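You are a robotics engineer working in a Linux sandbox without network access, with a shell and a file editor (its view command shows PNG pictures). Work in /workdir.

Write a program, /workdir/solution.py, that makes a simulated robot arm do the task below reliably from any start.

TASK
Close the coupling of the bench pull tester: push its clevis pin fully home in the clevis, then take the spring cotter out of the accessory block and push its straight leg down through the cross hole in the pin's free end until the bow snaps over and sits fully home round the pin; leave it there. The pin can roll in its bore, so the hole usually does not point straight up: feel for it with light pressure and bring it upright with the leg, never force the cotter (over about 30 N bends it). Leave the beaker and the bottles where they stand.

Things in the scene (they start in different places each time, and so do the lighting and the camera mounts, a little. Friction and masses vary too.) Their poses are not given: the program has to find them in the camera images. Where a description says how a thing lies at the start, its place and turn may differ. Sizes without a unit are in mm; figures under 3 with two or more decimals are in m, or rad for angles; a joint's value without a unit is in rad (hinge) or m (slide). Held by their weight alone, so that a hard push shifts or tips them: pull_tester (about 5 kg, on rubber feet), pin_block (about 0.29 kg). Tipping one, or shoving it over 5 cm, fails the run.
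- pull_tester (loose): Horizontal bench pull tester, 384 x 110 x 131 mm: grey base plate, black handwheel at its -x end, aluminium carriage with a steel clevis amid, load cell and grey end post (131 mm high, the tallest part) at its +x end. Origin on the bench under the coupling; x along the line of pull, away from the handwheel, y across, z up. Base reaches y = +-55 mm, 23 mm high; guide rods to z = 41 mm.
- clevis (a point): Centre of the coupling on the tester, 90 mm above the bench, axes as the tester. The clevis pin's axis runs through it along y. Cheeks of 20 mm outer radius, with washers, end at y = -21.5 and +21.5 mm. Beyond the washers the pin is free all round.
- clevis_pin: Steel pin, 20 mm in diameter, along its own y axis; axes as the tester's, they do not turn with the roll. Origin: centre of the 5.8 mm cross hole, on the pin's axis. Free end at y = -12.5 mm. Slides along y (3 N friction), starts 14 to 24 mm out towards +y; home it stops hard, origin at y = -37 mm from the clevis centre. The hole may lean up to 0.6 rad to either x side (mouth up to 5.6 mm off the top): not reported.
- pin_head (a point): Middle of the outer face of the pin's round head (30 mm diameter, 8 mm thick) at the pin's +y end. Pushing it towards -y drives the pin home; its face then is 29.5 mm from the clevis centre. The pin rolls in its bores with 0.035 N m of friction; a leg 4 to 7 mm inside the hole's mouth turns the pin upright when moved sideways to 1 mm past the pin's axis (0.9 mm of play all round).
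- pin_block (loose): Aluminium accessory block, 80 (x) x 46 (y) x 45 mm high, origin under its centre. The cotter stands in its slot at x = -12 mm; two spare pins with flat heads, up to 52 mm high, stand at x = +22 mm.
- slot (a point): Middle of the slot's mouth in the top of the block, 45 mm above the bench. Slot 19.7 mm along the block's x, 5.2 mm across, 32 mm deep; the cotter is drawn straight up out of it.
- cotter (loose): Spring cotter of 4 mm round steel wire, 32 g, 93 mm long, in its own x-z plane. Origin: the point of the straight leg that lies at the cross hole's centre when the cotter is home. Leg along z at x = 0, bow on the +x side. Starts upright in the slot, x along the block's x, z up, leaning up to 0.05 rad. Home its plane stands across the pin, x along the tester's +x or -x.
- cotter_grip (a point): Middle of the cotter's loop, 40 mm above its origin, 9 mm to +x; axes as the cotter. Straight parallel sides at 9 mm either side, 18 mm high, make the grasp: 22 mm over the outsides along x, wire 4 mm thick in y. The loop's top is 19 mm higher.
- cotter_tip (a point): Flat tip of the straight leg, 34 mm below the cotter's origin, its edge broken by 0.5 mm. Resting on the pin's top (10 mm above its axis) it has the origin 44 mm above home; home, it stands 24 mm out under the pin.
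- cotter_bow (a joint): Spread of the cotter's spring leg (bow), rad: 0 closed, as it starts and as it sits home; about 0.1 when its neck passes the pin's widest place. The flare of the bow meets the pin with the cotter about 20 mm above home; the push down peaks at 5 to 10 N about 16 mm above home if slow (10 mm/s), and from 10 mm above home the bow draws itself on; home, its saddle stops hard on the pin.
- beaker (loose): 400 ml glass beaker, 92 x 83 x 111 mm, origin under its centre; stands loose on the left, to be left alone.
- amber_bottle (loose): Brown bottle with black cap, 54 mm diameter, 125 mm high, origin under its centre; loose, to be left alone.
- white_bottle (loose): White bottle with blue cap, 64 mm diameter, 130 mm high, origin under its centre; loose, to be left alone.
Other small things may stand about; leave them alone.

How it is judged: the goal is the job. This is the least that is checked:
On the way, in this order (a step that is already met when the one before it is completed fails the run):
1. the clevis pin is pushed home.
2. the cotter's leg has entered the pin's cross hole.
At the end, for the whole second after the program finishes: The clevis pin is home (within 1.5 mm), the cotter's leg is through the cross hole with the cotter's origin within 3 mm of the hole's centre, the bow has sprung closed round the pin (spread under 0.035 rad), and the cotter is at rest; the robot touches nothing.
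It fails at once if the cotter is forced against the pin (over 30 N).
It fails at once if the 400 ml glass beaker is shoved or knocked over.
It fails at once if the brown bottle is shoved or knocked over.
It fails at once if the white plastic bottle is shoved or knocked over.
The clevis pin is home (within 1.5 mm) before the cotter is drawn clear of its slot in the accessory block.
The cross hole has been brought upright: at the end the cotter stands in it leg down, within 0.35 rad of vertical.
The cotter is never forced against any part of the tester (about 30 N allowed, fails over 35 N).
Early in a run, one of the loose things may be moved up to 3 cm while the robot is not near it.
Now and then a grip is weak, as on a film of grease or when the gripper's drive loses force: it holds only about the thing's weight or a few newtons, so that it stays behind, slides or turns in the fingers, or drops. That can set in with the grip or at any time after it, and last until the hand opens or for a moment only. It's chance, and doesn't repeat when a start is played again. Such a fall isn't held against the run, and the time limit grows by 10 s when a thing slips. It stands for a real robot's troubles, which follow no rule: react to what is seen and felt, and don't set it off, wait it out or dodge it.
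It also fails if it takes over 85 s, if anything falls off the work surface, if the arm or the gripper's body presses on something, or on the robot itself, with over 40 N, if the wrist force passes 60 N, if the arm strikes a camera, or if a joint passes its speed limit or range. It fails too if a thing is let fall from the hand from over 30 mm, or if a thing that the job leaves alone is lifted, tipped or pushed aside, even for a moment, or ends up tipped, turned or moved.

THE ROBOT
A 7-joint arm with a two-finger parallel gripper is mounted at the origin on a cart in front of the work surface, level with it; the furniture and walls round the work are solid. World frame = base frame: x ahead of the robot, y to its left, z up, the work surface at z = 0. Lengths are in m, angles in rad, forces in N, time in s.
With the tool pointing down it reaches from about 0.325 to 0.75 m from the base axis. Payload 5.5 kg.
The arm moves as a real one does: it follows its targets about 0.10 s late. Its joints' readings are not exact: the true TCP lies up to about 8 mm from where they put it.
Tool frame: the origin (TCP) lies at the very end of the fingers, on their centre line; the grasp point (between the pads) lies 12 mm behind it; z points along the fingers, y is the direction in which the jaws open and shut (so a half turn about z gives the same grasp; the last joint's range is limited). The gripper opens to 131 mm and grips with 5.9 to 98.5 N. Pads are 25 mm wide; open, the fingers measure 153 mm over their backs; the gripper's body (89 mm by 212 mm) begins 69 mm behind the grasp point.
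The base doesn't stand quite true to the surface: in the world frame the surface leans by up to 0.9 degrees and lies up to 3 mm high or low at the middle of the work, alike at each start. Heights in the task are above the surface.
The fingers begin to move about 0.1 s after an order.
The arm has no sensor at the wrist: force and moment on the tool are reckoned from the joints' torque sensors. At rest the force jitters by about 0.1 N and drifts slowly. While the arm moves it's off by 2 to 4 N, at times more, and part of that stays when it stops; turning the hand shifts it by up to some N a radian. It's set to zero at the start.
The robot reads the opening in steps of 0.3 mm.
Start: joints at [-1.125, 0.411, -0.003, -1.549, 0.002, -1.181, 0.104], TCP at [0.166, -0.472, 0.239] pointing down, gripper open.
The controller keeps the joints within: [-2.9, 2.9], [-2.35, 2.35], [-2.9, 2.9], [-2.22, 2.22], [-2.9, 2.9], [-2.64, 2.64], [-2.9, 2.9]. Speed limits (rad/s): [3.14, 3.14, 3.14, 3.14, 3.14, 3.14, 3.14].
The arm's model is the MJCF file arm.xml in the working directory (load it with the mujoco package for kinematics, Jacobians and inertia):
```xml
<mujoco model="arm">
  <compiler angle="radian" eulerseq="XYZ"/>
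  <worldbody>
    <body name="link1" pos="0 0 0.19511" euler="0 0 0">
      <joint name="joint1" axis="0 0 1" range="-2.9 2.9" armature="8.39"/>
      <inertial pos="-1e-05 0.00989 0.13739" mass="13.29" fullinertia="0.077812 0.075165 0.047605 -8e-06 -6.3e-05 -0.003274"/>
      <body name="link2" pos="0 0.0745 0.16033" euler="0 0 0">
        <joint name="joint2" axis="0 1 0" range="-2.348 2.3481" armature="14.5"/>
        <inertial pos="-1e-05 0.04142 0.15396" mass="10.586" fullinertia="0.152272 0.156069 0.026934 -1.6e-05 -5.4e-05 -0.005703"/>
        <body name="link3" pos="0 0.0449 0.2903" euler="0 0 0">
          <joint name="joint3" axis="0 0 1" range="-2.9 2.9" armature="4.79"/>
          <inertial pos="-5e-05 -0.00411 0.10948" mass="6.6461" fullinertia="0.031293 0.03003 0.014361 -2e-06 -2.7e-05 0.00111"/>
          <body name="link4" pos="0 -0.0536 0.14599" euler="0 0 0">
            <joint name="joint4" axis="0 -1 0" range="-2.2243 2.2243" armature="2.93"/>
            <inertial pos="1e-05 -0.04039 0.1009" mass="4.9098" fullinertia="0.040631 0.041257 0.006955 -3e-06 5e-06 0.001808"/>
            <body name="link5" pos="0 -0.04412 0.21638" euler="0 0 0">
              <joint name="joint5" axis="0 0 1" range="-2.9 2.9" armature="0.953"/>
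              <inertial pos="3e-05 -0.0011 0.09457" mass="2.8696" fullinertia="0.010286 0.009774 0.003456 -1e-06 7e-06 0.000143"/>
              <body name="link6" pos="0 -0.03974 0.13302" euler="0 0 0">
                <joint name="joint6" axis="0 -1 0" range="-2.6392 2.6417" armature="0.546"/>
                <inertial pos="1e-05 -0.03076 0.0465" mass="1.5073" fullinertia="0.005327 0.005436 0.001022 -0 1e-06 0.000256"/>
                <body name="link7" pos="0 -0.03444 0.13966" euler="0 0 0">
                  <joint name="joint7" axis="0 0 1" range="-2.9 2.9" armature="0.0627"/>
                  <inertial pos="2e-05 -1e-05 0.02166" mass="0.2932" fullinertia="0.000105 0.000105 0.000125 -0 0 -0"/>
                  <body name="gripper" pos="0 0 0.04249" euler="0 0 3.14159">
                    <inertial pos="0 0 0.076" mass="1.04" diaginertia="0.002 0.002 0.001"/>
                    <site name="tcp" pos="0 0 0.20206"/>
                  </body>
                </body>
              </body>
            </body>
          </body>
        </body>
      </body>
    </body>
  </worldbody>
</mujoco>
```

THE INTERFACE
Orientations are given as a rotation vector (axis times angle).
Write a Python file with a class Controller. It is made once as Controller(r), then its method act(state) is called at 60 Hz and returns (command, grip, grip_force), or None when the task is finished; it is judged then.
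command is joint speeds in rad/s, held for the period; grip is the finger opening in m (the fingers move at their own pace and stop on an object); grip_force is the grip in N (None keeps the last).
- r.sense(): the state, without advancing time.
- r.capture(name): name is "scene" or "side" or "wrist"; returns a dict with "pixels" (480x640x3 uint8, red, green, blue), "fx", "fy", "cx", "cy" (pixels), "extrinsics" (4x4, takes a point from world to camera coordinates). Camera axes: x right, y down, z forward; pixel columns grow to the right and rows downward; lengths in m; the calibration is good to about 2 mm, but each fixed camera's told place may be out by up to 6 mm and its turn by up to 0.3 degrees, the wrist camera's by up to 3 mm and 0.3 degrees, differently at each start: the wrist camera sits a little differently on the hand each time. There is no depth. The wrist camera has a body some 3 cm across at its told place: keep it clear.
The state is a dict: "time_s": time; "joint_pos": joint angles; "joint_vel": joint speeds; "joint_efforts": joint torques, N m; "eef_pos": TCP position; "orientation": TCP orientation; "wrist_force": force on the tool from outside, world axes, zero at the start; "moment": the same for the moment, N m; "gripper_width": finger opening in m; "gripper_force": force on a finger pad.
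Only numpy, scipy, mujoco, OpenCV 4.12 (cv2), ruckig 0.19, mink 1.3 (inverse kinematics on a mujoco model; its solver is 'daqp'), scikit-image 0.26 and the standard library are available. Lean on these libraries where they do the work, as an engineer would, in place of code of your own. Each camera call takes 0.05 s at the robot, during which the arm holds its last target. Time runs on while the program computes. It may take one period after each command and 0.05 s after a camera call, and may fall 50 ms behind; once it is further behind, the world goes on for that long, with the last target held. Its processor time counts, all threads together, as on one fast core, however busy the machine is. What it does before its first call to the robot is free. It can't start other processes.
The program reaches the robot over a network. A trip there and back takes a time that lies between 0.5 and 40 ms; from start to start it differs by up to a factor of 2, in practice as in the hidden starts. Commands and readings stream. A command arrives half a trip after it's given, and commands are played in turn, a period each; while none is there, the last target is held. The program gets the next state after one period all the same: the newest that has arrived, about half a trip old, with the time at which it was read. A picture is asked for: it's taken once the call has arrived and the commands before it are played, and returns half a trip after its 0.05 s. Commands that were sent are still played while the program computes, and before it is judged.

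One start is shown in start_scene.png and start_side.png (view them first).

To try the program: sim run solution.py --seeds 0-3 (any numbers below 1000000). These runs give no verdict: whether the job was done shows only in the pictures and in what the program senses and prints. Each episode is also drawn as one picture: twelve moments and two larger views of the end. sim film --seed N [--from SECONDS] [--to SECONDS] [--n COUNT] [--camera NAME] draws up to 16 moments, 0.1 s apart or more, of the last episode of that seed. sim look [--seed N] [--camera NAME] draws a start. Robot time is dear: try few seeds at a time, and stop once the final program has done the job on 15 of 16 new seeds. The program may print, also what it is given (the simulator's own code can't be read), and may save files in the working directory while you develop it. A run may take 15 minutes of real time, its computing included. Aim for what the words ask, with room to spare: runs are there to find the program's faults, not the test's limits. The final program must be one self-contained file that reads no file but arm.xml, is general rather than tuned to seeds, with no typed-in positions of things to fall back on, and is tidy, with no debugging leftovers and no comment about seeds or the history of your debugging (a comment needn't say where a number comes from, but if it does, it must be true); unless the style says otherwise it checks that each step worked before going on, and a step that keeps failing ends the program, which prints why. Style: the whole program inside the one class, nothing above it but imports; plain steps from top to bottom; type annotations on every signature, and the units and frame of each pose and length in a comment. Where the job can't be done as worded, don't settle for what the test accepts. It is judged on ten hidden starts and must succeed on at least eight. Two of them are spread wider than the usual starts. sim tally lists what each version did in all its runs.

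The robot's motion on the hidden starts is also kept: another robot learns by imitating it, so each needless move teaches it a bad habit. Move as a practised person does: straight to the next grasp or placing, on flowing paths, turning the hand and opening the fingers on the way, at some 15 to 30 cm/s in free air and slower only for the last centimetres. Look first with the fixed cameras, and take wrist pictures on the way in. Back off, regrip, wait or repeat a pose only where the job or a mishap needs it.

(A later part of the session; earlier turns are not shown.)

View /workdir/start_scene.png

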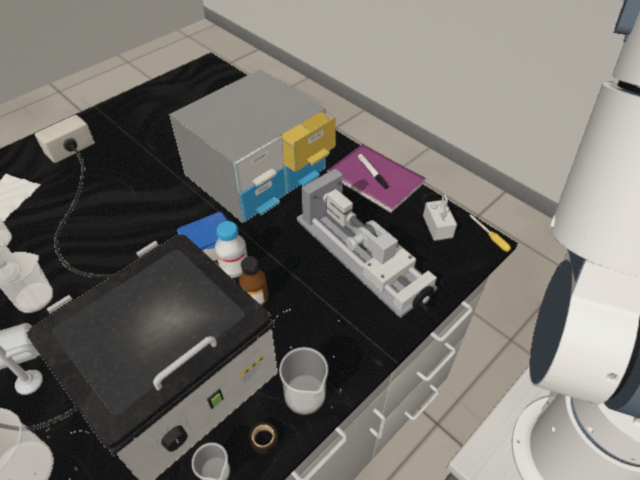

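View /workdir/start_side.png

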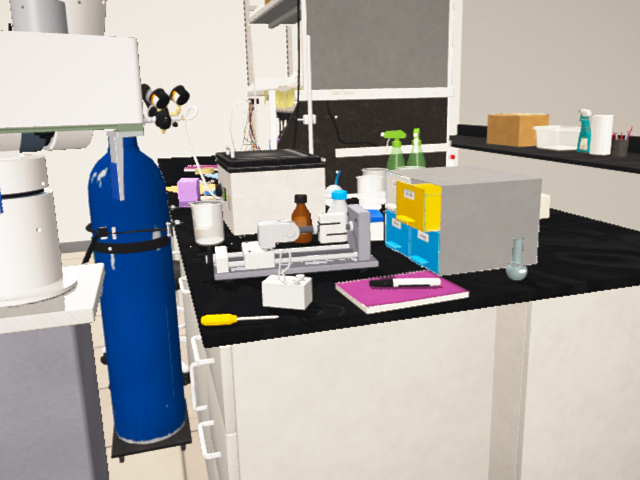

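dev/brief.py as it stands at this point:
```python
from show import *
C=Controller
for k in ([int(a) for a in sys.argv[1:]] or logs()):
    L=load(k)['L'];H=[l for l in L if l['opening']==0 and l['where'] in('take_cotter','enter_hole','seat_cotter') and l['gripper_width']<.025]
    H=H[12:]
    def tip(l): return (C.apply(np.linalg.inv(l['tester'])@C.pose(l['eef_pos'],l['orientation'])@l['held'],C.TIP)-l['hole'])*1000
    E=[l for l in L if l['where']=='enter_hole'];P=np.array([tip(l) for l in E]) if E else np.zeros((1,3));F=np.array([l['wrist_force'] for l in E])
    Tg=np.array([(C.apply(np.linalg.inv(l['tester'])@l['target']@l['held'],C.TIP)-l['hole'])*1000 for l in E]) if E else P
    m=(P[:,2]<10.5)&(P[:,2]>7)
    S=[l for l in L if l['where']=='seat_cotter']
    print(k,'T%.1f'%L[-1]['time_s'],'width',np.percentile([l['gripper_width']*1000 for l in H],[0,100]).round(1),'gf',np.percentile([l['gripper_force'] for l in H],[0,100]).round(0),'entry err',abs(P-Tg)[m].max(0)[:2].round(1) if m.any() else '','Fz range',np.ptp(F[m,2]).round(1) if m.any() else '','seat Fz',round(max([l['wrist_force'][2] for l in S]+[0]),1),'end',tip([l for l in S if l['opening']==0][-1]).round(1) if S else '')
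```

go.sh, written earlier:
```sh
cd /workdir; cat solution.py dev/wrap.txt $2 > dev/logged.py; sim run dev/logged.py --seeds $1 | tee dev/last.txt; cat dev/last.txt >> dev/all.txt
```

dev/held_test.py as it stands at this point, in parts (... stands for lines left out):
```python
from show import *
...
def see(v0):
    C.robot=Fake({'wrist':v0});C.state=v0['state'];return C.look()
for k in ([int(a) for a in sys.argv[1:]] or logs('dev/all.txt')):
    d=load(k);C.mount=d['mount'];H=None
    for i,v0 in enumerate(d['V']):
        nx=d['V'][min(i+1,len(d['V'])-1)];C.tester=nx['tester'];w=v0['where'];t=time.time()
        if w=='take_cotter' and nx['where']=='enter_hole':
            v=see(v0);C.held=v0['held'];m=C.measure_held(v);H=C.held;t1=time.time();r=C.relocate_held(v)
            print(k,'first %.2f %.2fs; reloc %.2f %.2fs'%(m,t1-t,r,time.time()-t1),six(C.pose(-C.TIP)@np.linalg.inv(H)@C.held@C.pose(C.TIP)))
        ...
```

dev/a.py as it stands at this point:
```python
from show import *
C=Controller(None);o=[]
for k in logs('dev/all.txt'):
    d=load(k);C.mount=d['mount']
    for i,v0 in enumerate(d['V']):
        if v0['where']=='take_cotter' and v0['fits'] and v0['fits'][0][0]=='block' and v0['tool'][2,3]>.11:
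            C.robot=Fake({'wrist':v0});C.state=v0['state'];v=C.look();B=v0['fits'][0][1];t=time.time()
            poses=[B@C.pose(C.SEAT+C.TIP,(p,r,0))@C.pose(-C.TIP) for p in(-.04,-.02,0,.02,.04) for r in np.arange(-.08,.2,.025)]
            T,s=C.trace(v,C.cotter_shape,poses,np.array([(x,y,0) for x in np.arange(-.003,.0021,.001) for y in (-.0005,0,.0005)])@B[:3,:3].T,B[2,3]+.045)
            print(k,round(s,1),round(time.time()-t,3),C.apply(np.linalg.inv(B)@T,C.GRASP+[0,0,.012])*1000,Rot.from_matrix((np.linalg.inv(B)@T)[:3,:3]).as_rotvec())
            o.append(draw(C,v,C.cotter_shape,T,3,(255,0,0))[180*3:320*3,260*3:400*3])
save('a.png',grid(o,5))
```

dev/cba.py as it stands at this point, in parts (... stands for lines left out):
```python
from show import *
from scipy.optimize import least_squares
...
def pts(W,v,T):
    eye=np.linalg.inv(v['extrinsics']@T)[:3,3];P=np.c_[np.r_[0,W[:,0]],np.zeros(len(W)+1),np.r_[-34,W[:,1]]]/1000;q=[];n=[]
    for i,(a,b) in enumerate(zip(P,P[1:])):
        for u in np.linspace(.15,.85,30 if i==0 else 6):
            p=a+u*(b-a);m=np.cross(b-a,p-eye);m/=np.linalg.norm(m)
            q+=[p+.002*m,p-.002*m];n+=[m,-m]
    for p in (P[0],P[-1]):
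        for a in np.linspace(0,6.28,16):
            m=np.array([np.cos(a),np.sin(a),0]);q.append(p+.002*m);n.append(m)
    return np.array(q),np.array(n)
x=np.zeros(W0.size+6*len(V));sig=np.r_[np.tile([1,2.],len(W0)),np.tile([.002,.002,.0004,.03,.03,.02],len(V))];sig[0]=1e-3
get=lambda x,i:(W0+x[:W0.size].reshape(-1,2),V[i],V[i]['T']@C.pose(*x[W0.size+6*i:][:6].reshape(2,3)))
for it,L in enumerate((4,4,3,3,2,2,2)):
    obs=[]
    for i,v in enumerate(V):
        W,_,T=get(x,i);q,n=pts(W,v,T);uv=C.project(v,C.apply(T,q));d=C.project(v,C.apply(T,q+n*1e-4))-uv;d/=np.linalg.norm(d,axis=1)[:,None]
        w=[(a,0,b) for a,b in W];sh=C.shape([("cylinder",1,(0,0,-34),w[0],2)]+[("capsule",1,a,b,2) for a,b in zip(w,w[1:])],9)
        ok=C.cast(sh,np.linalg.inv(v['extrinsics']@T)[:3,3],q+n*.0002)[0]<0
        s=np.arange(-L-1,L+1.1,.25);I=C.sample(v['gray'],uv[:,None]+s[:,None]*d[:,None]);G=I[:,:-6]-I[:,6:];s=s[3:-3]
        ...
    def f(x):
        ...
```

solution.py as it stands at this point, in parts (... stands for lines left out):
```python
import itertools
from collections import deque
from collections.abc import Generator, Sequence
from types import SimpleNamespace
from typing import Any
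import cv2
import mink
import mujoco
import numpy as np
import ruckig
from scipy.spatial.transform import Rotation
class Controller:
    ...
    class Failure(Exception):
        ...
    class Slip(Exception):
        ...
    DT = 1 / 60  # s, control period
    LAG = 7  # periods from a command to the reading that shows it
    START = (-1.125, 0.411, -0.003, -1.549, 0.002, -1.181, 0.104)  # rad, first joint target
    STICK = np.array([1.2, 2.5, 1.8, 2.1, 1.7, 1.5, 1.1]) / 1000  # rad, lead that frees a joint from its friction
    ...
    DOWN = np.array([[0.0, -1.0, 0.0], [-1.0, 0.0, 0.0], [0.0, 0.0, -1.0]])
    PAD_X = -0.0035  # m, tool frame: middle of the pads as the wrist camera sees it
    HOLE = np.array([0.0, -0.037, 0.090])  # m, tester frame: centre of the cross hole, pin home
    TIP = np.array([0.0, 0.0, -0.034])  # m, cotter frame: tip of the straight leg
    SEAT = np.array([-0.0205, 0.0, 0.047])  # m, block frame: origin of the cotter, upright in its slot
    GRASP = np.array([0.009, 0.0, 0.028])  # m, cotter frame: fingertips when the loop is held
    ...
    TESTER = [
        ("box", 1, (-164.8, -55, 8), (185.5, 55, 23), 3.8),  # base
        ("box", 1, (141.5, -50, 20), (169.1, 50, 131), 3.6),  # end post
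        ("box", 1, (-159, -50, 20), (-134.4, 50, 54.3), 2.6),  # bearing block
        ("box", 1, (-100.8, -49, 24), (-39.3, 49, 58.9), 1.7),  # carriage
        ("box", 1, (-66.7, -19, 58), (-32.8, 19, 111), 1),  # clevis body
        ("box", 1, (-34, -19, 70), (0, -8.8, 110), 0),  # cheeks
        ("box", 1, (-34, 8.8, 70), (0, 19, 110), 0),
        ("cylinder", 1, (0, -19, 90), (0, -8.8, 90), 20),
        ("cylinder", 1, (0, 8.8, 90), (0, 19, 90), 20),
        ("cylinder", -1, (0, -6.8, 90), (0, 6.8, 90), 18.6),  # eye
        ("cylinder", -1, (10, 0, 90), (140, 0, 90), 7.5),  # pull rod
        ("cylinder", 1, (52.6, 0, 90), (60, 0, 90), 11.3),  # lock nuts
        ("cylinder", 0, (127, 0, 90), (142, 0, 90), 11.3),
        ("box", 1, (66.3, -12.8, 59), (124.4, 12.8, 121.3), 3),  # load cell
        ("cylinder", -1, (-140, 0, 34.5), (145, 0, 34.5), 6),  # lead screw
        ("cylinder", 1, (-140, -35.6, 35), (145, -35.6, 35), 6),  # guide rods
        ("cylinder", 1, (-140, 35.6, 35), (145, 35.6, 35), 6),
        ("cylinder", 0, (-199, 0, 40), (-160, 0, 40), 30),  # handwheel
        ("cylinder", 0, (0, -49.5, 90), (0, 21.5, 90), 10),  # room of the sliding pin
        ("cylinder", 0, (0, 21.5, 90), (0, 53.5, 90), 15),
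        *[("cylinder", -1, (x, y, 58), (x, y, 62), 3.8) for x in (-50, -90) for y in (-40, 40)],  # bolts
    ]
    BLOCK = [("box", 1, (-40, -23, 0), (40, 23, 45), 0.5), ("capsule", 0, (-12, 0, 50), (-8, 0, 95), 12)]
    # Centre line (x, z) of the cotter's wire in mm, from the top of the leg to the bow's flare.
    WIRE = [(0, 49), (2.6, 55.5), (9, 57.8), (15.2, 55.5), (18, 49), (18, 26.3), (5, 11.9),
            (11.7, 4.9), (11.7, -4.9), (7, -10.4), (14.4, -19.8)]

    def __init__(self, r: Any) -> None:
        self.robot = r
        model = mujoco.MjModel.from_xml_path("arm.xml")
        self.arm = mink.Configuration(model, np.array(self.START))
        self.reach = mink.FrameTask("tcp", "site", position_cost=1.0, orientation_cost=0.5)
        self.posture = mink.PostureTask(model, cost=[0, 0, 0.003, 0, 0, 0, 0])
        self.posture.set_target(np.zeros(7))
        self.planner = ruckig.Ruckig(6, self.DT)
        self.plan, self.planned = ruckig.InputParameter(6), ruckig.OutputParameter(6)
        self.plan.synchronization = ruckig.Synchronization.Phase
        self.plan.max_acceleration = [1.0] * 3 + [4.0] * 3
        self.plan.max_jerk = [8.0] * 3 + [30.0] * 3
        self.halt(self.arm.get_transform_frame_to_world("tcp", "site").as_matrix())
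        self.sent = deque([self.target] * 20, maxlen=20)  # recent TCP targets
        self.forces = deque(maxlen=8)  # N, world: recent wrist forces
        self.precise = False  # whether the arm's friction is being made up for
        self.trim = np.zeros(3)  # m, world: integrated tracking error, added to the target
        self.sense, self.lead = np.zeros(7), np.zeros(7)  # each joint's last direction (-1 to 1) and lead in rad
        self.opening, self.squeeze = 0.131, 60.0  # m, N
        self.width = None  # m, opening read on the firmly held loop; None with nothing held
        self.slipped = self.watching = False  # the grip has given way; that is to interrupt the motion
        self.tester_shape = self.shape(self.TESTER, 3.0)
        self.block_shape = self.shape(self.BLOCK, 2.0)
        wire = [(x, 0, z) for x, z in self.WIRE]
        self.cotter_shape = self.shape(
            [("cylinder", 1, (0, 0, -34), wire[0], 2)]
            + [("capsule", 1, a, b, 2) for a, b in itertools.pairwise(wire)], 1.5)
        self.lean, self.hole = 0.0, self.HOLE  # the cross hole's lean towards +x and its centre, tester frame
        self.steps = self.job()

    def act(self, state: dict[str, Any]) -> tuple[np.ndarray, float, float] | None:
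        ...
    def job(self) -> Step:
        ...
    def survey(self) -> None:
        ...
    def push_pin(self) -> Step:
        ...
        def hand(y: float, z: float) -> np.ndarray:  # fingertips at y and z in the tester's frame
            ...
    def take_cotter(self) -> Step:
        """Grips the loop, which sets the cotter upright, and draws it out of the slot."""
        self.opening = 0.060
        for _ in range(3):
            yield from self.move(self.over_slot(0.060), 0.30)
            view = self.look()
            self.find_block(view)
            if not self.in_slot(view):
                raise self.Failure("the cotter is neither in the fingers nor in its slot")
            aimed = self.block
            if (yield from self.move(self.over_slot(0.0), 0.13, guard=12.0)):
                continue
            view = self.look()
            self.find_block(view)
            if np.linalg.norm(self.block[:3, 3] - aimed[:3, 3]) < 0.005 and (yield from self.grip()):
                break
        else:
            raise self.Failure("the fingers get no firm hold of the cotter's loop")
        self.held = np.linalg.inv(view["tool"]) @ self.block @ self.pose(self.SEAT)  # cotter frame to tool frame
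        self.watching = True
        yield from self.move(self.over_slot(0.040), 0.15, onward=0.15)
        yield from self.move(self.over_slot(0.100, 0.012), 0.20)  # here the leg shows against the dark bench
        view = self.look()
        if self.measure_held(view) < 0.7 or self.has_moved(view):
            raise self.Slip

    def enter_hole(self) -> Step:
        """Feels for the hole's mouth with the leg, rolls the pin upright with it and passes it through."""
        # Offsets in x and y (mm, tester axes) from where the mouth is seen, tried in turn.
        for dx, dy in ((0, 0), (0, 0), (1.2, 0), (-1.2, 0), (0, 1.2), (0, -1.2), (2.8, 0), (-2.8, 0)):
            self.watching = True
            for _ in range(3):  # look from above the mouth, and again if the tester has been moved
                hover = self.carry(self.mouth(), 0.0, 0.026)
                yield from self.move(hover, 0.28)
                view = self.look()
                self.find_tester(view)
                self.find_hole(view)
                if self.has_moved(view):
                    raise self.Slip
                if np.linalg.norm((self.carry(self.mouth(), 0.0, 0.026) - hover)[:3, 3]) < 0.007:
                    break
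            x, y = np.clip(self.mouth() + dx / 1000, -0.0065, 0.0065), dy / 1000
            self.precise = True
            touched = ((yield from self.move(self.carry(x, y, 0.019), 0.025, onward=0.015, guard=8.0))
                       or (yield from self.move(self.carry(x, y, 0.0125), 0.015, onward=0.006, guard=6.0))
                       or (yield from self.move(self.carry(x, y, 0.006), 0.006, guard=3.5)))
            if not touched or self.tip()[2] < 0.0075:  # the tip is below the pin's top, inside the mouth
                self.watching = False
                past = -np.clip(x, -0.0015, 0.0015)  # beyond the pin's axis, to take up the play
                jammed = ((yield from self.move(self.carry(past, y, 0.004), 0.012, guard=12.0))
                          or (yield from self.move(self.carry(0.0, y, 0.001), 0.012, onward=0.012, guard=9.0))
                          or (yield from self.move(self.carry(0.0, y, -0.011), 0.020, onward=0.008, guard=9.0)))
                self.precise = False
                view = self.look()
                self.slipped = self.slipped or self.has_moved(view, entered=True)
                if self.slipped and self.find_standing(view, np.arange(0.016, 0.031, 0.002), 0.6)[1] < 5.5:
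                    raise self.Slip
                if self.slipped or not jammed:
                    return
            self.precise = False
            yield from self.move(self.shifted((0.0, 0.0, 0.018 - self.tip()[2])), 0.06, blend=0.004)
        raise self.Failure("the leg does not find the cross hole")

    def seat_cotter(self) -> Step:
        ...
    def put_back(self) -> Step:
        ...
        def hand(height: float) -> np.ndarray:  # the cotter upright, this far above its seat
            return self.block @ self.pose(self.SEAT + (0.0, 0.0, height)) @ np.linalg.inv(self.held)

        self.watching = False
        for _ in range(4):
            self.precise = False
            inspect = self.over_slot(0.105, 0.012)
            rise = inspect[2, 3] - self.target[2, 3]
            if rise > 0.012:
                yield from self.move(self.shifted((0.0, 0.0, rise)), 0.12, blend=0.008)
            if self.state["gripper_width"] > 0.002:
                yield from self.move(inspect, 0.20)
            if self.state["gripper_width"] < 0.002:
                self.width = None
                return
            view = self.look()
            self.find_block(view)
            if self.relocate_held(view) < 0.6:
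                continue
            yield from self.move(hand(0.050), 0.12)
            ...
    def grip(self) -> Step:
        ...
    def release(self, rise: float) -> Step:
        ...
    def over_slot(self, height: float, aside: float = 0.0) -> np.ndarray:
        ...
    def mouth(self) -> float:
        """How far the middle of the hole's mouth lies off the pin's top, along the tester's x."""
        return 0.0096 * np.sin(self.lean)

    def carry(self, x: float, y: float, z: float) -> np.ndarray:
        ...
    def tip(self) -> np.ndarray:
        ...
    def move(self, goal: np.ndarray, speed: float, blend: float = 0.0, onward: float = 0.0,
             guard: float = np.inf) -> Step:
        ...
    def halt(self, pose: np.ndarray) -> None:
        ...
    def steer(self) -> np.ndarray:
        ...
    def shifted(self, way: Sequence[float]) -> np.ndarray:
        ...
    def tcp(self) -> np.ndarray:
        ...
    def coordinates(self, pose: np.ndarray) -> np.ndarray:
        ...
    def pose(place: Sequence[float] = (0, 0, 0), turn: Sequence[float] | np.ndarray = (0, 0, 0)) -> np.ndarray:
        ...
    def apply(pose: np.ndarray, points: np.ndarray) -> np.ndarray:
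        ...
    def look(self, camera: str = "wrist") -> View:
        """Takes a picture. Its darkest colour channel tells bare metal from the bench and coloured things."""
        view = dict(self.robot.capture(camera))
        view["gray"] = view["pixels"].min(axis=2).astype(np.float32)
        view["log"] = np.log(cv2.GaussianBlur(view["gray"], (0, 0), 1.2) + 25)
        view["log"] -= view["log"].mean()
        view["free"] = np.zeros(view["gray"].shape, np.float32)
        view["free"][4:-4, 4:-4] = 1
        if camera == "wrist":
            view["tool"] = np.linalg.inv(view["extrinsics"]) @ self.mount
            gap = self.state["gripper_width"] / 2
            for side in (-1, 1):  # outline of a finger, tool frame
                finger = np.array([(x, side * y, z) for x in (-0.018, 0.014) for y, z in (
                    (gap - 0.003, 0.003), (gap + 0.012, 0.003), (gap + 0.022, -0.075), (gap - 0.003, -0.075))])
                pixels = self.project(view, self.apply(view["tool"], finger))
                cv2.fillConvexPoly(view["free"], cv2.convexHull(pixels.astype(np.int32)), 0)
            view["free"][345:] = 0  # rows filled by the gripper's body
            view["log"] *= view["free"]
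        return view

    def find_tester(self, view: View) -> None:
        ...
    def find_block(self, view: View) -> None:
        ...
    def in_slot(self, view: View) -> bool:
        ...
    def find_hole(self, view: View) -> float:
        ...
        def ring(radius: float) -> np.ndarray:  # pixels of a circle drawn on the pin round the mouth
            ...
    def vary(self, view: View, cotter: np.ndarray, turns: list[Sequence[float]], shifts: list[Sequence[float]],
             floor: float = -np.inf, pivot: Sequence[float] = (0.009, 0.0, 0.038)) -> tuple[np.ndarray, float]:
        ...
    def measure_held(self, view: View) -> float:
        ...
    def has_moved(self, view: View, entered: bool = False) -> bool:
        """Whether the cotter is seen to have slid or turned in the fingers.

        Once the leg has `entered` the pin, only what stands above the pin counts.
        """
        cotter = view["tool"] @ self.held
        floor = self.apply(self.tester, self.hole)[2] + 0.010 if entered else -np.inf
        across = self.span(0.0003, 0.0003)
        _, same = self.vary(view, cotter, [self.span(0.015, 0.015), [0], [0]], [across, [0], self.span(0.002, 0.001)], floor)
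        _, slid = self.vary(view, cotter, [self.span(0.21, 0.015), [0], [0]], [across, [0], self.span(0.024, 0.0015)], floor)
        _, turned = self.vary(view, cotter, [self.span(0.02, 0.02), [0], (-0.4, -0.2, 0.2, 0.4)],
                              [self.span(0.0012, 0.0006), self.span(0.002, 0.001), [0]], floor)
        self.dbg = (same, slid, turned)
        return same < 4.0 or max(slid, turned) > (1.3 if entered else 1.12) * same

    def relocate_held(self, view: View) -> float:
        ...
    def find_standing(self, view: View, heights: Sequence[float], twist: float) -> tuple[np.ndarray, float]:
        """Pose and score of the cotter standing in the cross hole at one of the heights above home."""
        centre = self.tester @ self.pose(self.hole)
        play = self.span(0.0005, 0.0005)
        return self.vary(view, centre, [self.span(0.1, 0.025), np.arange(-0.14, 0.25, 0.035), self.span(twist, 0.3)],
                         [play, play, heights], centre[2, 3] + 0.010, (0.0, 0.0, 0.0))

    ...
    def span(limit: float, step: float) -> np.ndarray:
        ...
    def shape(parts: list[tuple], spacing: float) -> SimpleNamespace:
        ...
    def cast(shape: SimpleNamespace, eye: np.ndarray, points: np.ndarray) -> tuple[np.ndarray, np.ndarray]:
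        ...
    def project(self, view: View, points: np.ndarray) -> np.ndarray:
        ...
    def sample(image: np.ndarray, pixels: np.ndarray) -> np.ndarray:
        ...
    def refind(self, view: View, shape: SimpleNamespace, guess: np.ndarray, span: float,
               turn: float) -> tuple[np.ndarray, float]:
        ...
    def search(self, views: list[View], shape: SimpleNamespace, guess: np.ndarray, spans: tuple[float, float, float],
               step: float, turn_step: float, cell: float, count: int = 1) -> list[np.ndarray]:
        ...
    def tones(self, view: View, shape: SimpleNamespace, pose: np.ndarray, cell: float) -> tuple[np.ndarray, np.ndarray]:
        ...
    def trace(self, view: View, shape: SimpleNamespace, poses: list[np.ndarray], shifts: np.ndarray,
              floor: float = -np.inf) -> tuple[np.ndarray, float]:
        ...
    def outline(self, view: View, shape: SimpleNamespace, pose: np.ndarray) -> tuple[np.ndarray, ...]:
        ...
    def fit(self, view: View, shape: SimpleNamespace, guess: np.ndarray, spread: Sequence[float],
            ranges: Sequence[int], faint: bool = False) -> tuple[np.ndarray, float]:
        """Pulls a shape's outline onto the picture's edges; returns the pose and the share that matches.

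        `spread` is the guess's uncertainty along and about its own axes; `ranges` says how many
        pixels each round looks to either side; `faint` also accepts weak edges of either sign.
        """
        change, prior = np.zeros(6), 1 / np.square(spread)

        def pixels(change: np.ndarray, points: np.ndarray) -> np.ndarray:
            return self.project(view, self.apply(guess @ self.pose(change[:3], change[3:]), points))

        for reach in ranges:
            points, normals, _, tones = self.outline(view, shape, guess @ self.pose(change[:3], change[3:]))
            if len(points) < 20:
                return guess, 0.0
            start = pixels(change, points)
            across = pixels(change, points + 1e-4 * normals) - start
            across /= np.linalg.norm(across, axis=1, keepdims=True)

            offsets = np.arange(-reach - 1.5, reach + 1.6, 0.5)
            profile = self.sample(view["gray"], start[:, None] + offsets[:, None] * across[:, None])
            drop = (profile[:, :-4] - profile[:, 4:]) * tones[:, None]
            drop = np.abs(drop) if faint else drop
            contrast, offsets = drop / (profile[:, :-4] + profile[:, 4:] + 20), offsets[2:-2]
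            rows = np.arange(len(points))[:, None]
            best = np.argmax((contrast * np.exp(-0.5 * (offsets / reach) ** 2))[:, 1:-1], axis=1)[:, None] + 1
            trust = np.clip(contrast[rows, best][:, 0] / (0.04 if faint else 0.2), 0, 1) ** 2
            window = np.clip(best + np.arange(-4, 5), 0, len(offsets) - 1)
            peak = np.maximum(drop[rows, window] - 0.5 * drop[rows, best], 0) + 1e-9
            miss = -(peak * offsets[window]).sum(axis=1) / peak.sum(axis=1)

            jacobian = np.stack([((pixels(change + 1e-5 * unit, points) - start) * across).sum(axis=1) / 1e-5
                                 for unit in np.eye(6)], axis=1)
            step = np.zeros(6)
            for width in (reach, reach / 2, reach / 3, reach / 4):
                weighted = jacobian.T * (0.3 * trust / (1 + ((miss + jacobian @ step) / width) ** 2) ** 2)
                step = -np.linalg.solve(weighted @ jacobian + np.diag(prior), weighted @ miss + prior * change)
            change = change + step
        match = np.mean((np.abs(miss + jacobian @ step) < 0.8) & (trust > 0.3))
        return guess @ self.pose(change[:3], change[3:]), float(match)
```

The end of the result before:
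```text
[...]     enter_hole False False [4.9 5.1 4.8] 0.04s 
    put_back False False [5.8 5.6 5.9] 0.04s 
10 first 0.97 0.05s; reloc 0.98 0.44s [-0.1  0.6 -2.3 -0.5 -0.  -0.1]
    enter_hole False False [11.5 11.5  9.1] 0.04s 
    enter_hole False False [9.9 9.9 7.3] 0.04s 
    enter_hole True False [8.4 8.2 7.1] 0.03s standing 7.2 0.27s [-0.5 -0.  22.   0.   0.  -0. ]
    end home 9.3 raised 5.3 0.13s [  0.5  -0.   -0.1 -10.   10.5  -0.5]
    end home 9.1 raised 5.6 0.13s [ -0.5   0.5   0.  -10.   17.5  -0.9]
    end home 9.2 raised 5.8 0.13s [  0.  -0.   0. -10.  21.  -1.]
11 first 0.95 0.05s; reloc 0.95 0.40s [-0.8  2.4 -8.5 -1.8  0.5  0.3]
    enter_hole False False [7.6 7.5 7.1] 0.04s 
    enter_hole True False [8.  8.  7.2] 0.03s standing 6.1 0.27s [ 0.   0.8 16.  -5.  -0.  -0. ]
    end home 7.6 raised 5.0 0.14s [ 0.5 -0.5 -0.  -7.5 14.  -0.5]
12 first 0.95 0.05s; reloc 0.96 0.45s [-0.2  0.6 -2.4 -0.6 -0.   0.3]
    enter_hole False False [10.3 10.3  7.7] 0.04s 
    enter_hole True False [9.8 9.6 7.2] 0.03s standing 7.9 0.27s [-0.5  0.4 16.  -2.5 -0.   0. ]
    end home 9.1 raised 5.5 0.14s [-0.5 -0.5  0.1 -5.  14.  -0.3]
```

```bash
cd /workdir; python - <<'E'
s=open('solution.py').read()
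s=s.replace('''        change, prior = np.zeros(6), 1 / np.square(spread)
''','''        change = np.zeros(7)  # shift, turn, and the pixels by which light parts look too fat
        prior = 1 / np.square([*spread, 0.4])
''').replace("change[:3], change[3:])","change[:3], change[3:6])")
s=s.replace("miss = -(peak * offsets[window]).sum(axis=1) / peak.sum(axis=1)","miss = change[6] * tones - (peak * offsets[window]).sum(axis=1) / peak.sum(axis=1)")
s=s.replace("for unit in np.eye(6)], axis=1)\n            step = np.zeros(6)","for unit in np.eye(6)] + [tones], axis=1)\n            step = np.zeros(7)").replace("pixels(change + 1e-5 * unit, points)","pixels(change[:6] + 1e-5 * unit, points)")
s=s.replace("        match = np.mean((np.abs(miss","        self.fat = change[6]\n        match = np.mean((np.abs(miss")
s=s.replace("[self.span(0.1, 0.025), np.arange(-0.14","[self.span(0.125, 0.025), np.arange(-0.14")
open('solution.py','w').write(s)
E
cd dev; sed -i "s/C.held@C.pose(C.TIP)))$/C.held@C.pose(C.TIP)),round(C.fat,2))/" held_test.py; OMP_NUM_THREADS=1 python held_test.py | grep reloc
```

```text
0 first 0.92 0.05s; reloc 0.95 0.44s [-0.4  1.2 -4.5 -1.1  0.2  0.1] 0.04
1 first 0.86 0.04s; reloc 0.87 0.44s [ 0.   0.   0.2  0.1  0.  -1.1] -0.03
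2 first 0.95 0.05s; reloc 0.97 0.45s [-0.3  0.9 -3.9 -0.7  0.1  2.1] 0.03
3 first 0.93 0.05s; reloc 0.96 0.45s [-0.1  0.3 -1.3 -0.4  0.1  0.1] 0.04
4 first 0.96 0.05s; reloc 0.96 0.45s [-0.3  0.9 -3.3 -0.8  0.2 -0.1] -0.1
5 first 0.95 0.05s; reloc 0.97 0.45s [-0.3  0.9 -3.6 -0.7  0.2  1.5] -0.06
6 first 0.95 0.05s; reloc 0.97 0.45s [-0.7  1.9 -6.8 -1.3  0.5  0.5] -0.04
7 first 0.98 0.05s; reloc 0.99 0.43s [-0.4  1.2 -3.9 -1.1 -0.1 -2.8] -0.04
8 first 0.97 0.05s; reloc 0.97 0.44s [-0.1  0.6 -2.3 -0.6 -0.   0.4] -0.03
9 first 0.89 0.05s; reloc 0.91 0.43s [ -1.2   3.2 -10.7  -1.3   0.8   2.7] -0.03
    enter_hole False True [3.8 4.4 4.3] 0.04s reloc 0.76 [ -4.6   3.9 -13.2  -8.2   4.8 -33.3]
10 first 0.97 0.05s; reloc 0.98 0.43s [-0.1  0.6 -2.1 -0.5 -0.  -0.1] -0.0
11 first 0.95 0.05s; reloc 0.96 0.44s [-0.3  1.1 -3.8 -0.8  0.2 -0.1] 0.06
12 first 0.95 0.05s; reloc 0.96 0.44s [-0.1  0.6 -2.4 -0.6 -0.1  0.3] -0.04
```

```bash
cd /workdir; python - <<'E'
s=open('solution.py').read()
s=s.replace('''        change = np.zeros(7)  # shift, turn, and the pixels by which light parts look too fat
        prior = 1 / np.square([*spread, 0.4])
''','''        change, prior = np.zeros(6), 1 / np.square(spread)
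''').replace("change[:3], change[3:6])","change[:3], change[3:])")
s=s.replace("miss = change[6] * tones - (peak","miss = -(peak")
s=s.replace("for unit in np.eye(6)] + [tones], axis=1)\n            step = np.zeros(7)","for unit in np.eye(6)], axis=1)\n            step = np.zeros(6)").replace("pixels(change[:6] + 1e-5 * unit, points)","pixels(change + 1e-5 * unit, points)")
s=s.replace("        self.fat = change[6]\n","")
open('solution.py','w').write(s)
s=open('dev/cba.py').read()
a=s.index("for k in logs");b=s.index("def pts")
s=s[:a]+'''for k in logs('dev/all.txt'):
    d=load(k);C.mount=d['mount']
    for v0,nx in zip(d['V'],d['V'][1:]):
        if v0['where']=='take_cotter' and nx['where']=='enter_hole':
            C.robot=Fake({'wrist':v0});C.state=v0['state'];v=C.look();C.held=v0['held'];C.measure_held(v);V.append(dict(v,T=v['tool']@C.held))
W0=np.array([(9-9*np.cos(a),48.8+9*np.sin(a)) for a in np.linspace(0,np.pi,7)]+C.WIRE[5:],float)
'''+s[b:]
s=s.replace("np.linspace(.15,.85,30 if i==0 else 6)","np.linspace(.15,.85,30 if i==0 else 3 if i<7 else 7)").replace("np.tile([1,2.],len(W0))","np.tile([.5,1.],len(W0))").replace("(4,4,3,3,2,2,2)","(3,3,2,2)")
open('dev/cba.py','w').write(s)
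E
cd dev; sed -i 's/,round(C.fat,2)//' held_test.py; python cba.py
```

View /workdir/pics/a.png

```text
0.10000782928172249
0.10332280223839313
0.0998164581841139
0.10016436536727162
[(0.0, 47.6), (1.1, 53.2), (4.5, 56.4), (9.0, 57.7), (13.5, 56.4), (16.5, 53.3), (17.9, 47.3), (17.7, 26.1), (5.2, 12.0), (11.8, 4.9), (11.8, -4.8), (7.1, -10.3), (14.4, -19.8)]
[[  0.043    0.1277  -0.0941   0.1816   1.4218 -12.7853]
 [ -0.0119   0.0538   0.1891   0.8015  -0.0389 -16.1354]
 [ -0.0021   0.1172  -0.1487   1.3493   2.9314  -7.9918]
 [ -0.0219  -0.195    0.2187   0.7224  -1.4474   2.9438]
 [  0.0467  -0.0489   0.0326  -0.7212   0.1996  -1.27  ]
 [  0.0283  -0.0626   0.0253   0.333    1.6257   3.2316]
 [  0.0512  -0.0987   0.116    1.2728   1.2317   2.268 ]
 [ -0.0749   0.2434  -0.2798  -2.5258  -0.6672 -25.8051]
 [ -0.0057  -0.0584  -0.0611  -0.2203  -1.4252   2.53  ]
 [  0.0211  -0.0433  -0.3086   5.4499   2.8727  14.8084]
 [ -0.0169  -0.0054  -0.0599  -0.2662   0.1549  -2.4313]
 [  0.0071  -0.1095   0.1965   0.2104   0.2514  -0.17  ]
 [ -0.0293  -0.0794   0.0106  -0.6782  -1.9878   0.9993]]
```

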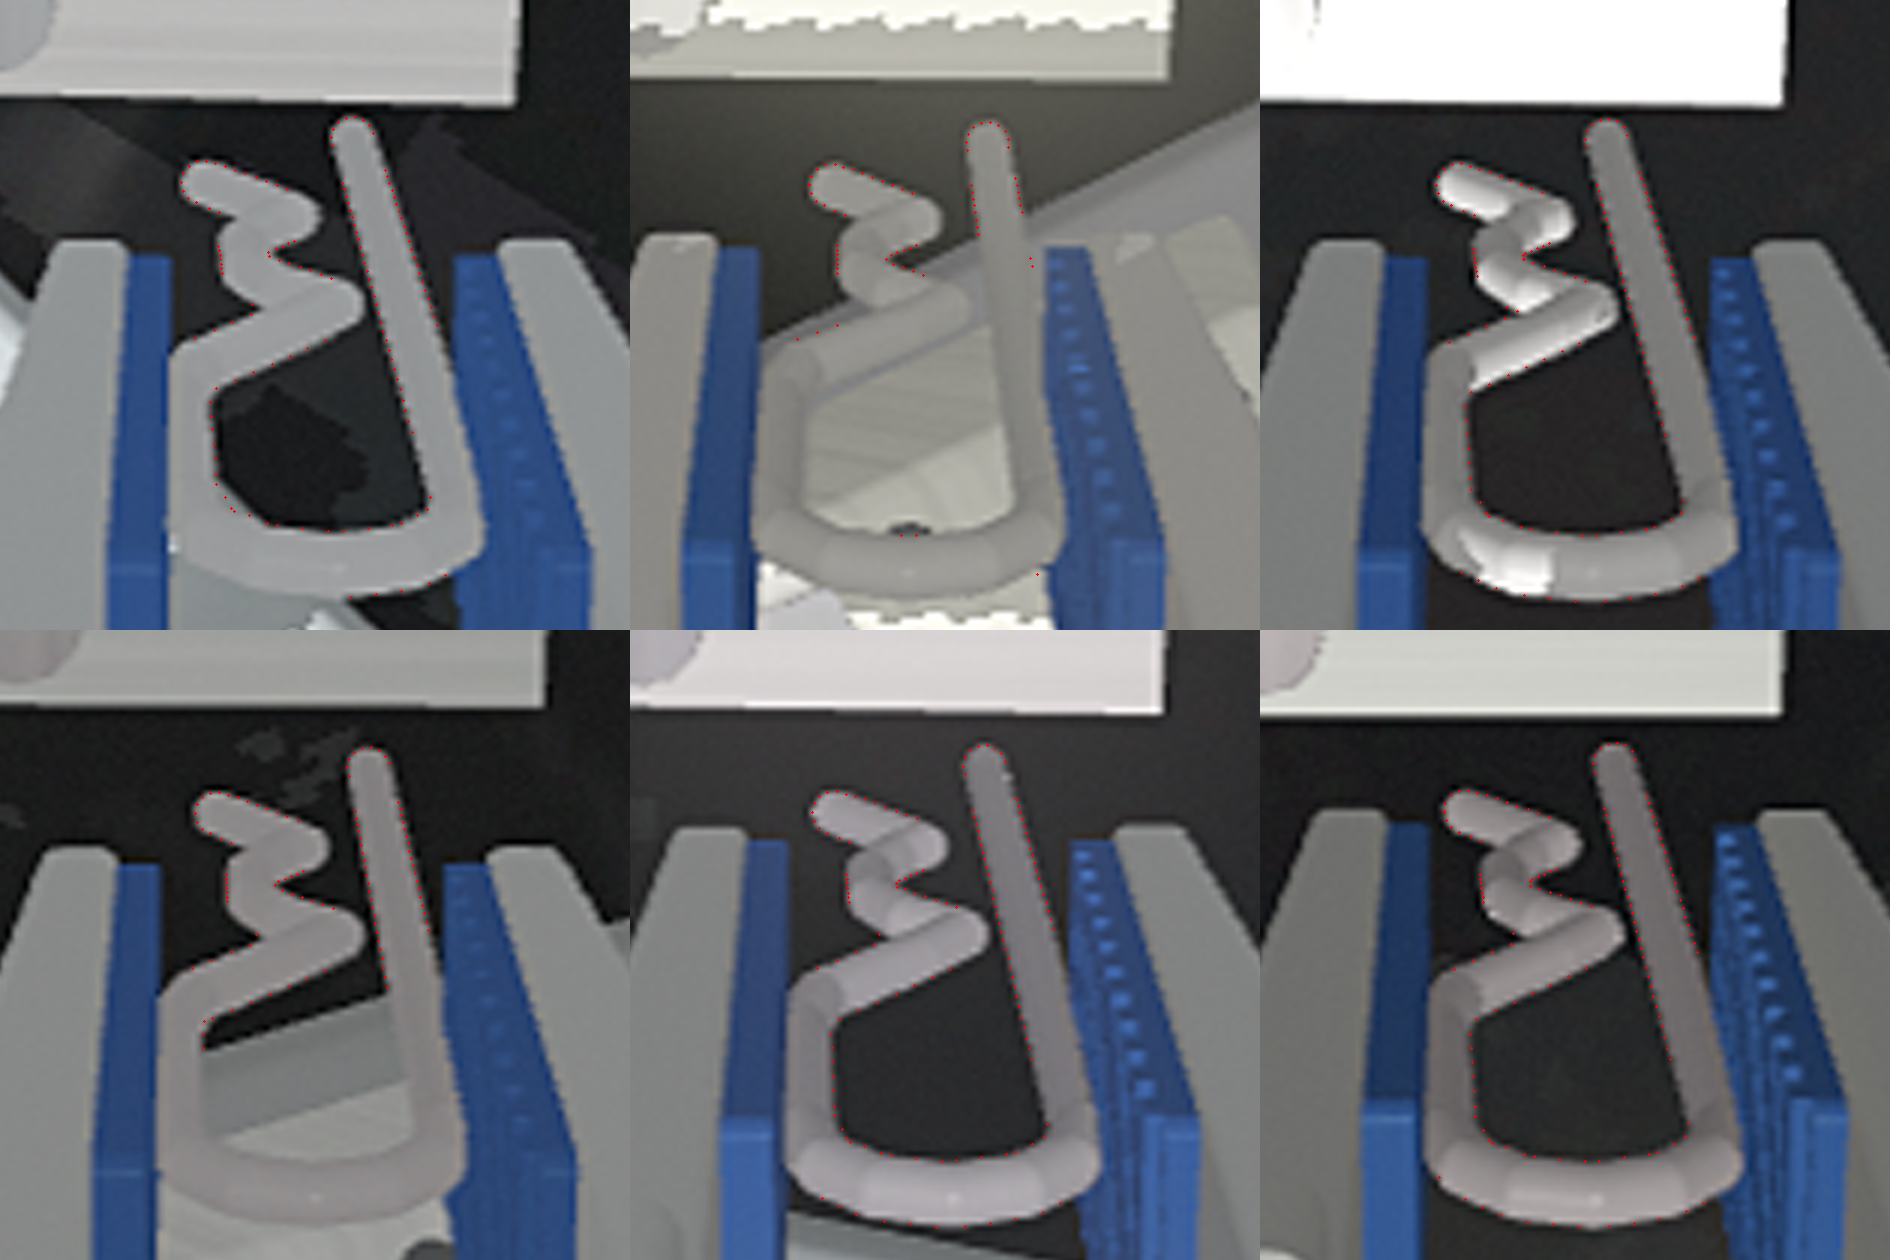

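```bash
cd /workdir; python - <<'E'
s=open('solution.py').read()
def between(a,b,new):
    global s
    i=s.index(a);j=s.index(b,i);s=s[:i]+new+s[j:]
between("    WIRE = [","    def __init__",'''    WIRE = [(0, 47.6), (1.1, 53.2), (4.5, 56.4), (9, 57.7), (13.5, 56.4), (16.5, 53.3), (17.9, 47.3),
            (17.7, 26.1), (5.2, 12), (11.8, 4.9), (11.8, -4.8), (7.1, -10.3), (14.4, -19.8)]

''')
s=s.replace("(gap - 0.003, 0.003), (gap + 0.012, 0.003), (gap + 0.022, -0.075), (gap - 0.003, -0.075))])","(gap + 0.001, 0.003), (gap + 0.012, 0.003), (gap + 0.022, -0.075), (gap + 0.001, -0.075))])")
s=s.replace('''            view["free"][345:] = 0''','''            red, _, blue = view["pixels"].astype(np.float32).transpose(2, 0, 1)
            view["free"][cv2.dilate((blue > 1.25 * red + 15).astype(np.uint8), np.ones((5, 5))) > 0] = 0  # the pads
            view["free"][350:] = 0''')
between("            yield from self.move(hand(0.050), 0.12)","            self.precise = False\n            if not stuck",'''            # The tip's bearing is known better than its distance: it enters along the line of sight.
            sight = self.apply(hand(0.032), self.apply(self.held, self.TIP) * 0 + np.linalg.inv(self.mount)[:3, 3])
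            sight = sight - self.apply(hand(0.032) @ self.held, self.TIP)
            sight /= sight[2]
            yield from self.move(self.pose(0.018 * sight) @ hand(0.032), 0.12)
            view = self.look()
            self.find_block(view)
            if self.has_moved(view):
                continue
            self.precise = True
            stuck = ((yield from self.move(self.pose(-0.005 * sight) @ hand(0.032), 0.012, blend=0.0005, guard=5.0))
                     or (yield from self.move(self.pose(-0.002 * sight) @ hand(0.016), 0.012, onward=0.01, guard=5.0))
                     or (yield from self.move(self.pose(-0.002 * sight) @ hand(0.004), 0.020, guard=5.0)))
''')
s=s.replace('''            sight = self.apply(hand(0.032), self.apply(self.held, self.TIP) * 0 + np.linalg.inv(self.mount)[:3, 3])
            sight = sight - self.apply(hand(0.032) @ self.held, self.TIP)
''','''            sight = hand(0.0)[:3, :3] @ (np.linalg.inv(self.mount)[:3, 3] - self.apply(self.held, self.TIP))
''')
open('solution.py','w').write(s)
E
cd dev; OMP_NUM_THREADS=1 python held_test.py
```

```text
0 first 0.93 0.06s; reloc 0.94 0.62s [-0.2  0.6 -2.2 -0.6 -0.  -0.9]
    enter_hole False False [9.4 9.1 6.8] 0.04s 
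    enter_hole True False [10.2 10.   8.1] 0.04s 
    enter_hole True False [9.8 9.8 6.8] 0.04s 
    end home 7.8 raised 5.5 0.16s [-0.5  0.   0.1 -2.5 17.5 -0.2]
1 first 0.81 0.06s; reloc 0.84 0.60s [-0.1  0.6 -2.1 -0.5  0.  -1.2]
    enter_hole False False [9.6 9.4 7.4] 0.04s 
    enter_hole True False [11.3 11.3  9.3] 0.04s 
    enter_hole True False [10.8 10.8  8.9] 0.04s 
    end home 8.6 raised 6.3 0.15s [ -0.5   0.5   0.  -10.   14.   -0.7]
2 first 0.96 0.06s; reloc 0.98 0.60s [-0.1  0.3 -1.5 -0.4 -0.   0.4]
    enter_hole False False [11.1 10.9  9.6] 0.04s 
    enter_hole True False [10.7 11.   9. ] 0.04s 
    enter_hole True False [9.  9.9 8.2] 0.04s 
    end home 8.1 raised 5.9 0.15s [  0.5  -0.   -0.1 -10.   14.   -0.7]
3 first 0.96 0.06s; reloc 0.95 0.59s [ 0.1 -0.3  1.2  0.3 -0.   0.3]
    enter_hole False False [8.  8.1 6.7] 0.04s 
    enter_hole True False [7.  6.9 5.3] 0.04s 
    put_back False False [12.9 12.9  9.7] 0.04s 
4 first 0.98 0.06s; reloc 0.98 0.54s [-0.1  0.2 -0.6 -0.   0.   0.6]
    enter_hole False False [11.3 11.6  8.9] 0.04s 
    enter_hole True False [11.1 11.1  8.7] 0.04s standing 9.0 0.35s [-0.5  0.4 16.  -2.5 -0.  -0. ]
    end home 8.9 raised 6.2 0.15s [ -0.5  -0.5   0.1 -10.   14.   -0.7]
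5 first 0.98 0.06s; reloc 0.98 0.53s [-0.1  0.2 -1.  -0.3 -0.   0.4]
    enter_hole False False [12.3 12.3  9.4] 0.04s 
    enter_hole False False [11.9 11.9  8.9] 0.04s 
    enter_hole True False [11.1 11.1  9. ] 0.04s standing 8.6 0.35s [-0.5  0.  20.  -2.5 -0.   0. ]
    end home 9.0 raised 5.7 0.15s [ 0.5 -0.5 -0.  -5.  10.5 -0.3]
6 first 0.98 0.06s; reloc 0.98 0.58s [-0.1  0.2 -0.5  0.   0.   0. ]
    enter_hole False False [11.3 11.3  8.5] 0.04s 
    enter_hole True False [11.  10.8  8. ] 0.04s standing 9.4 0.36s [-0.5  0.4 16.  -2.5 -0.  -0. ]
    end home 8.8 raised 6.7 0.15s [  0.    0.    0.  -10.   14.   -0.7]
7 first 0.97 0.06s; reloc 0.98 0.58s [-0.2  0.7 -2.  -0.6  0.  -2. ]
    enter_hole False False [10.7 10.7  8.1] 0.04s 
    enter_hole True False [9.9 9.9 7.1] 0.04s standing 8.2 0.36s [ 0.  -0.  18.  -2.5  0.   0. ]
    end home 8.1 raised 5.9 0.15s [  0.   -0.    0.  -10.   14.   -0.7]
    end home 7.8 raised 5.9 0.15s [  0.  -0.   0. -10.  21.  -1.]
    end home 8.0 raised 6.2 0.15s [ 0.5 -0.  -0.1 -9.9 24.5 -1.2]
8 first 0.96 0.06s; reloc 0.98 0.60s [-0.1  0.3 -1.1 -0.2  0.   0.7]
    enter_hole False False [11.8 12.   9.3] 0.04s 
    enter_hole True False [10.7 10.7  8.3] 0.04s standing 8.9 0.36s [ 0.5  0.5 20.  -2.5 -0.  -0. ]
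    end home 10.0 raised 6.4 0.15s [  0.5  -0.   -0.1 -10.   10.5  -0.5]
9 first 0.94 0.06s; reloc 0.95 0.57s [-0.1  0.3 -1.6 -0.2  0.   2.2]
    enter_hole False False [10.5  9.9  8.7] 0.04s 
    enter_hole False False [5.7 6.1 6.1] 0.04s 
    enter_hole False False [7.5 7.5 8.1] 0.04s 
    put_back False True [8.2 8.4 9.7] 0.04s reloc 0.87 [ -2.6  -0.7   3.2  -3.8   3.9 -32.5]
10 first 0.97 0.06s; reloc 0.97 0.60s [-0.1  0.4 -1.2 -0.2  0.1 -0.3]
    enter_hole False False [12.9 12.9  9.8] 0.04s 
    enter_hole False False [11.3 11.3  7.4] 0.04s 
    enter_hole True False [9.3 9.3 7.6] 0.04s standing 7.8 0.36s [-0.5 -0.  22.   0.   0.  -0. ]
    end home 9.7 raised 5.7 0.15s [  0.5  -0.   -0.1 -10.   10.5  -0.5]
    end home 9.2 raised 5.7 0.15s [ -0.5   0.    0.1 -10.   17.5  -0.9]
    end home 9.4 raised 6.0 0.16s [  0.   -0.5   0.  -10.   21.   -1. ]
11 first 0.98 0.06s; reloc 0.98 0.58s [-0.1  0.4 -1.6 -0.4  0.   0.3]
    enter_hole False False [9.  9.2 8. ] 0.04s 
    enter_hole True False [11.2 11.2  8.6] 0.04s standing 8.4 0.36s [-0.5  1.  20.  -2.5 -0.  -0. ]
    end home 8.4 raised 5.7 0.15s [ 0.5 -0.5 -0.  -7.5 14.  -0.5]
12 first 0.95 0.06s; reloc 0.98 0.57s [-0.1  0.4 -1.8 -0.4 -0.   1. ]
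    enter_hole False False [12.  12.   8.3] 0.04s 
    enter_hole True False [11.5 11.5  8.6] 0.04s standing 8.9 0.36s [-0.1 -0.3 16.   5.  -3.5 -0.1]
    end home 8.8 raised 6.0 0.15s [ 0.5 -0.5 -0.  -5.  10.5 -0.3]
```

```bash
cd /workdir; python - <<'E'
s=open('solution.py').read()
def between(a,b,new):
    global s
    i=s.index(a);j=s.index(b,i);s=s[:i]+new+s[j:]
between("        # Offsets in x and y (mm","            self.watching = True\n            for _ in range(3)",'''        # Offsets in x and y (mm, tester axes), tried in turn: round the mouth as seen, or else across the pin.
        near = ((0, 0), (0, 0), (1.3, 0), (-1.3, 0), (0, 1.3), (0, -1.3), (0, 0))
        across = ((0, 0), (1.8, 0), (-1.8, 0), (3.6, 0), (-3.6, 0), (5.4, 0), (-5.4, 0))
        for attempt in range(len(near)):
''')
s=s.replace("            self.watching = True\n            for _ in range(3)","            self.watching = True\n            for _ in range(3)")
s=s.replace("            x, y = np.clip(self.mouth() + dx","            dx, dy = (across if self.lean is None else near)[attempt]\n            x, y = np.clip(self.mouth() + dx")
s=s.replace("0.0096 * np.sin(self.lean)","0.0096 * np.sin(self.lean or 0.0)").replace("self.lean, self.hole = 0.0, self.HOLE  # the cross hole's lean towards +x and its centre, tester frame","self.lean, self.hole = None, self.HOLE  # tester frame: the cross hole's lean to +x once seen, its centre")
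s=s.replace('''        raise self.Failure("the leg does not find the cross hole")''','''        self.misses += 1
        if self.misses > 1:
            raise self.Failure("the leg does not find the cross hole")
        raise self.Slip  # the cotter may have shifted unseen''')
s=s.replace("        self.steps = self.job()","        self.misses = 0  # grips with which the leg has not found the hole\n        self.steps = self.job()")
s=s.replace("[self.span(0.02, 0.02), [0], (-0.4, -0.2, 0.2, 0.4)]","[(-0.04, 0.0, 0.04), (-0.04, 0.0, 0.04), (-0.33, 0.33)]").replace("return same < 4.0 or","return same < 5.0 or")
s=s.replace("self.pose(-0.005 * sight)","self.pose(-0.004 * sight)")
open('solution.py','w').write(s)
E
bash dev/go.sh 7,9,10 | grep -v -E "block 1.00|block 0.9|tester 0.9|picture"; cd dev; python brief.py
```

```text
seed 7: ran (23.59 s, 0.47 s of it while the program computed)
  peaks (forces smoothed over 0.04 s; joint_speed as a share of its limit): {'wrist_N': 12.82, 'joint_speed': 0.24}
  printed:
    5.60 hole lean 0.432 out 0.70 m 0.90 tcp [12.42 43.5  89.11]
    8.84 guard push_pin 7.0
    8.84 tester 0.66 [ 6.9  -0.4   0.1   0.11  0.03 -0.03]
    8.84 hole lean -0.288 out -0.50 m 0.79 tcp [-7.09 42.35 89.72]
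    13.11 cotter 0.98 tip in tool [ -7.52   4.12 -62.12   1.54  -1.13   0.11]
    13.11 held  [16.05 16.05  9.35]
    14.53 hole lean 0.400 out -0.30 m 0.86 tcp [ 10.39 -40.01 178.88]
    14.53 held  [11.27 11.27  6.82]
    18.12 held  [9.94 9.94 5.2 ]
    21.24 guard seat_cotter 8.0
    22.02 standing 7.94 [ 0.5  -0.5  -0.04 -4.99 14.   -0.35]
    22.02 standing 6.27 [ 2.17 -1.29 15.81  5.   10.5   0.26]
    LOG /workdir/data/run_15612671.pkl
seed 9: ran (6.18 s, 0.14 s of it while the program computed)
  peaks (forces smoothed over 0.04 s; joint_speed as a share of its limit): {'wrist_N': 14.26, 'joint_speed': 0.2}
  printed:
    4.82 guard push_pin 7.0
    4.82 tester 0.60 [-9.63  0.24  0.32  0.16  0.2   0.07]
    Traceback (most recent call last):
      File "/workdir/dev/logged.py", line 780, in act
        try: r=super().act(st)
               ~~~~~~~~~~~^^^^
      File "/workdir/dev/logged.py", line 113, in act
        next(self.steps)
        ~~~~^^^^^^^^^^^^
      File "/workdir/dev/logged.py", line 126, in job
        yield from self.push_pin()
      File "/workdir/dev/logged.py", line 182, in push_pin
        if self.find_hole(view) > 0.6:
           ~~~~~~~~~~~~~~^^^^^^
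      File "/workdir/dev/logged.py", line 802, in find_hole
        r=super().find_hole(v); o=s.hole[1]-s.HOLE[1]; s.say('hole lean %.3f out %.2f m %.2f'%(s.lean,o*1000,r),'tcp',s.six(np.linalg.inv(s.tester)@v['tool'])[:3]); v['fits'].append(('hole',s.tester,(s.lean,o))); return r
                                                             ~~~~~~~~~~~~~~~~~~~~~~~~~~~~~~~~^~~~~~~~~~~~~~~~~~
    TypeError: must be real number, not NoneType
    LOG /workdir/data/run_15593272.pkl
seed 10: ran (19.46 s, 0.47 s of it while the program computed)
  peaks (forces smoothed over 0.04 s; joint_speed as a share of its limit): {'wrist_N': 12.04, 'joint_speed': 0.52}
  printed:
    5.02 guard push_pin 7.0
    5.02 hole lean -0.368 out -0.30 m 1.00 tcp [-0.46 40.73 89.76]
    8.92 cotter 0.96 tip in tool [ -7.59   3.86 -62.33   0.92   0.61  -0.02]
    8.92 held  [15.95 15.95  9.73]
    10.22 tester 0.89 [ 11.36 -17.79  -1.39   0.04  -0.06   0.19]
    10.22 hole lean -0.384 out -0.30 m 1.00 tcp [ -8.65 -21.28 180.12]
    10.22 held  [12.89 12.61  8.26]
    10.77 hole lean -0.368 out -0.30 m 0.97 tcp [  2.46 -40.78 177.62]
    10.77 held  [11.46 11.46  6.76]
    14.33 held  [9.79 9.44 5.99]
    17.16 guard seat_cotter 8.0
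    17.94 standing 9.52 [ 0.5   0.49 -0.1  -9.99 10.49 -0.52]
    17.94 standing 5.96 [ 1.18 -0.5  15.96  0.   10.5   0.  ]
    LOG /workdir/data/run_15609207.pkl
3 run
7 T22.0 width [20.4 20.4] gf [60. 60.] entry err [0.1 0.5] Fz range 1.4 seat Fz 14.1 end [  0.9  -0.5 -34.3]
Traceback (most recent call last):
  File "/workdir/dev/brief.py", line 11, in <module>
    print(k,'T%.1f'%L[-1]['time_s'],'width',np.percentile([l['gripper_width']*1000 for l in H],[0,100]).round(1),'gf',np.percentile([l['gripper_force'] for l in H],[0,100]).round(0),'entry err',abs(P-Tg)[m].max(0)[:2].round(1) if m.any() else '','Fz range',np.ptp(F[m,2]).round(1) if m.any() else '','seat Fz',round(max([l['wrist_force'][2] for l in S]+[0]),1),'end',tip([l for l in S if l['opening']==0][-1]).round(1) if S else '')
                                            ~~~~~~~~~~~~~^^^^^^^^^^^^^^^^^^^^^^^^^^^^^^^^^^^^^^^^^^^^^^
IndexError: index -1 is out of bounds for axis 0 with size 0
```

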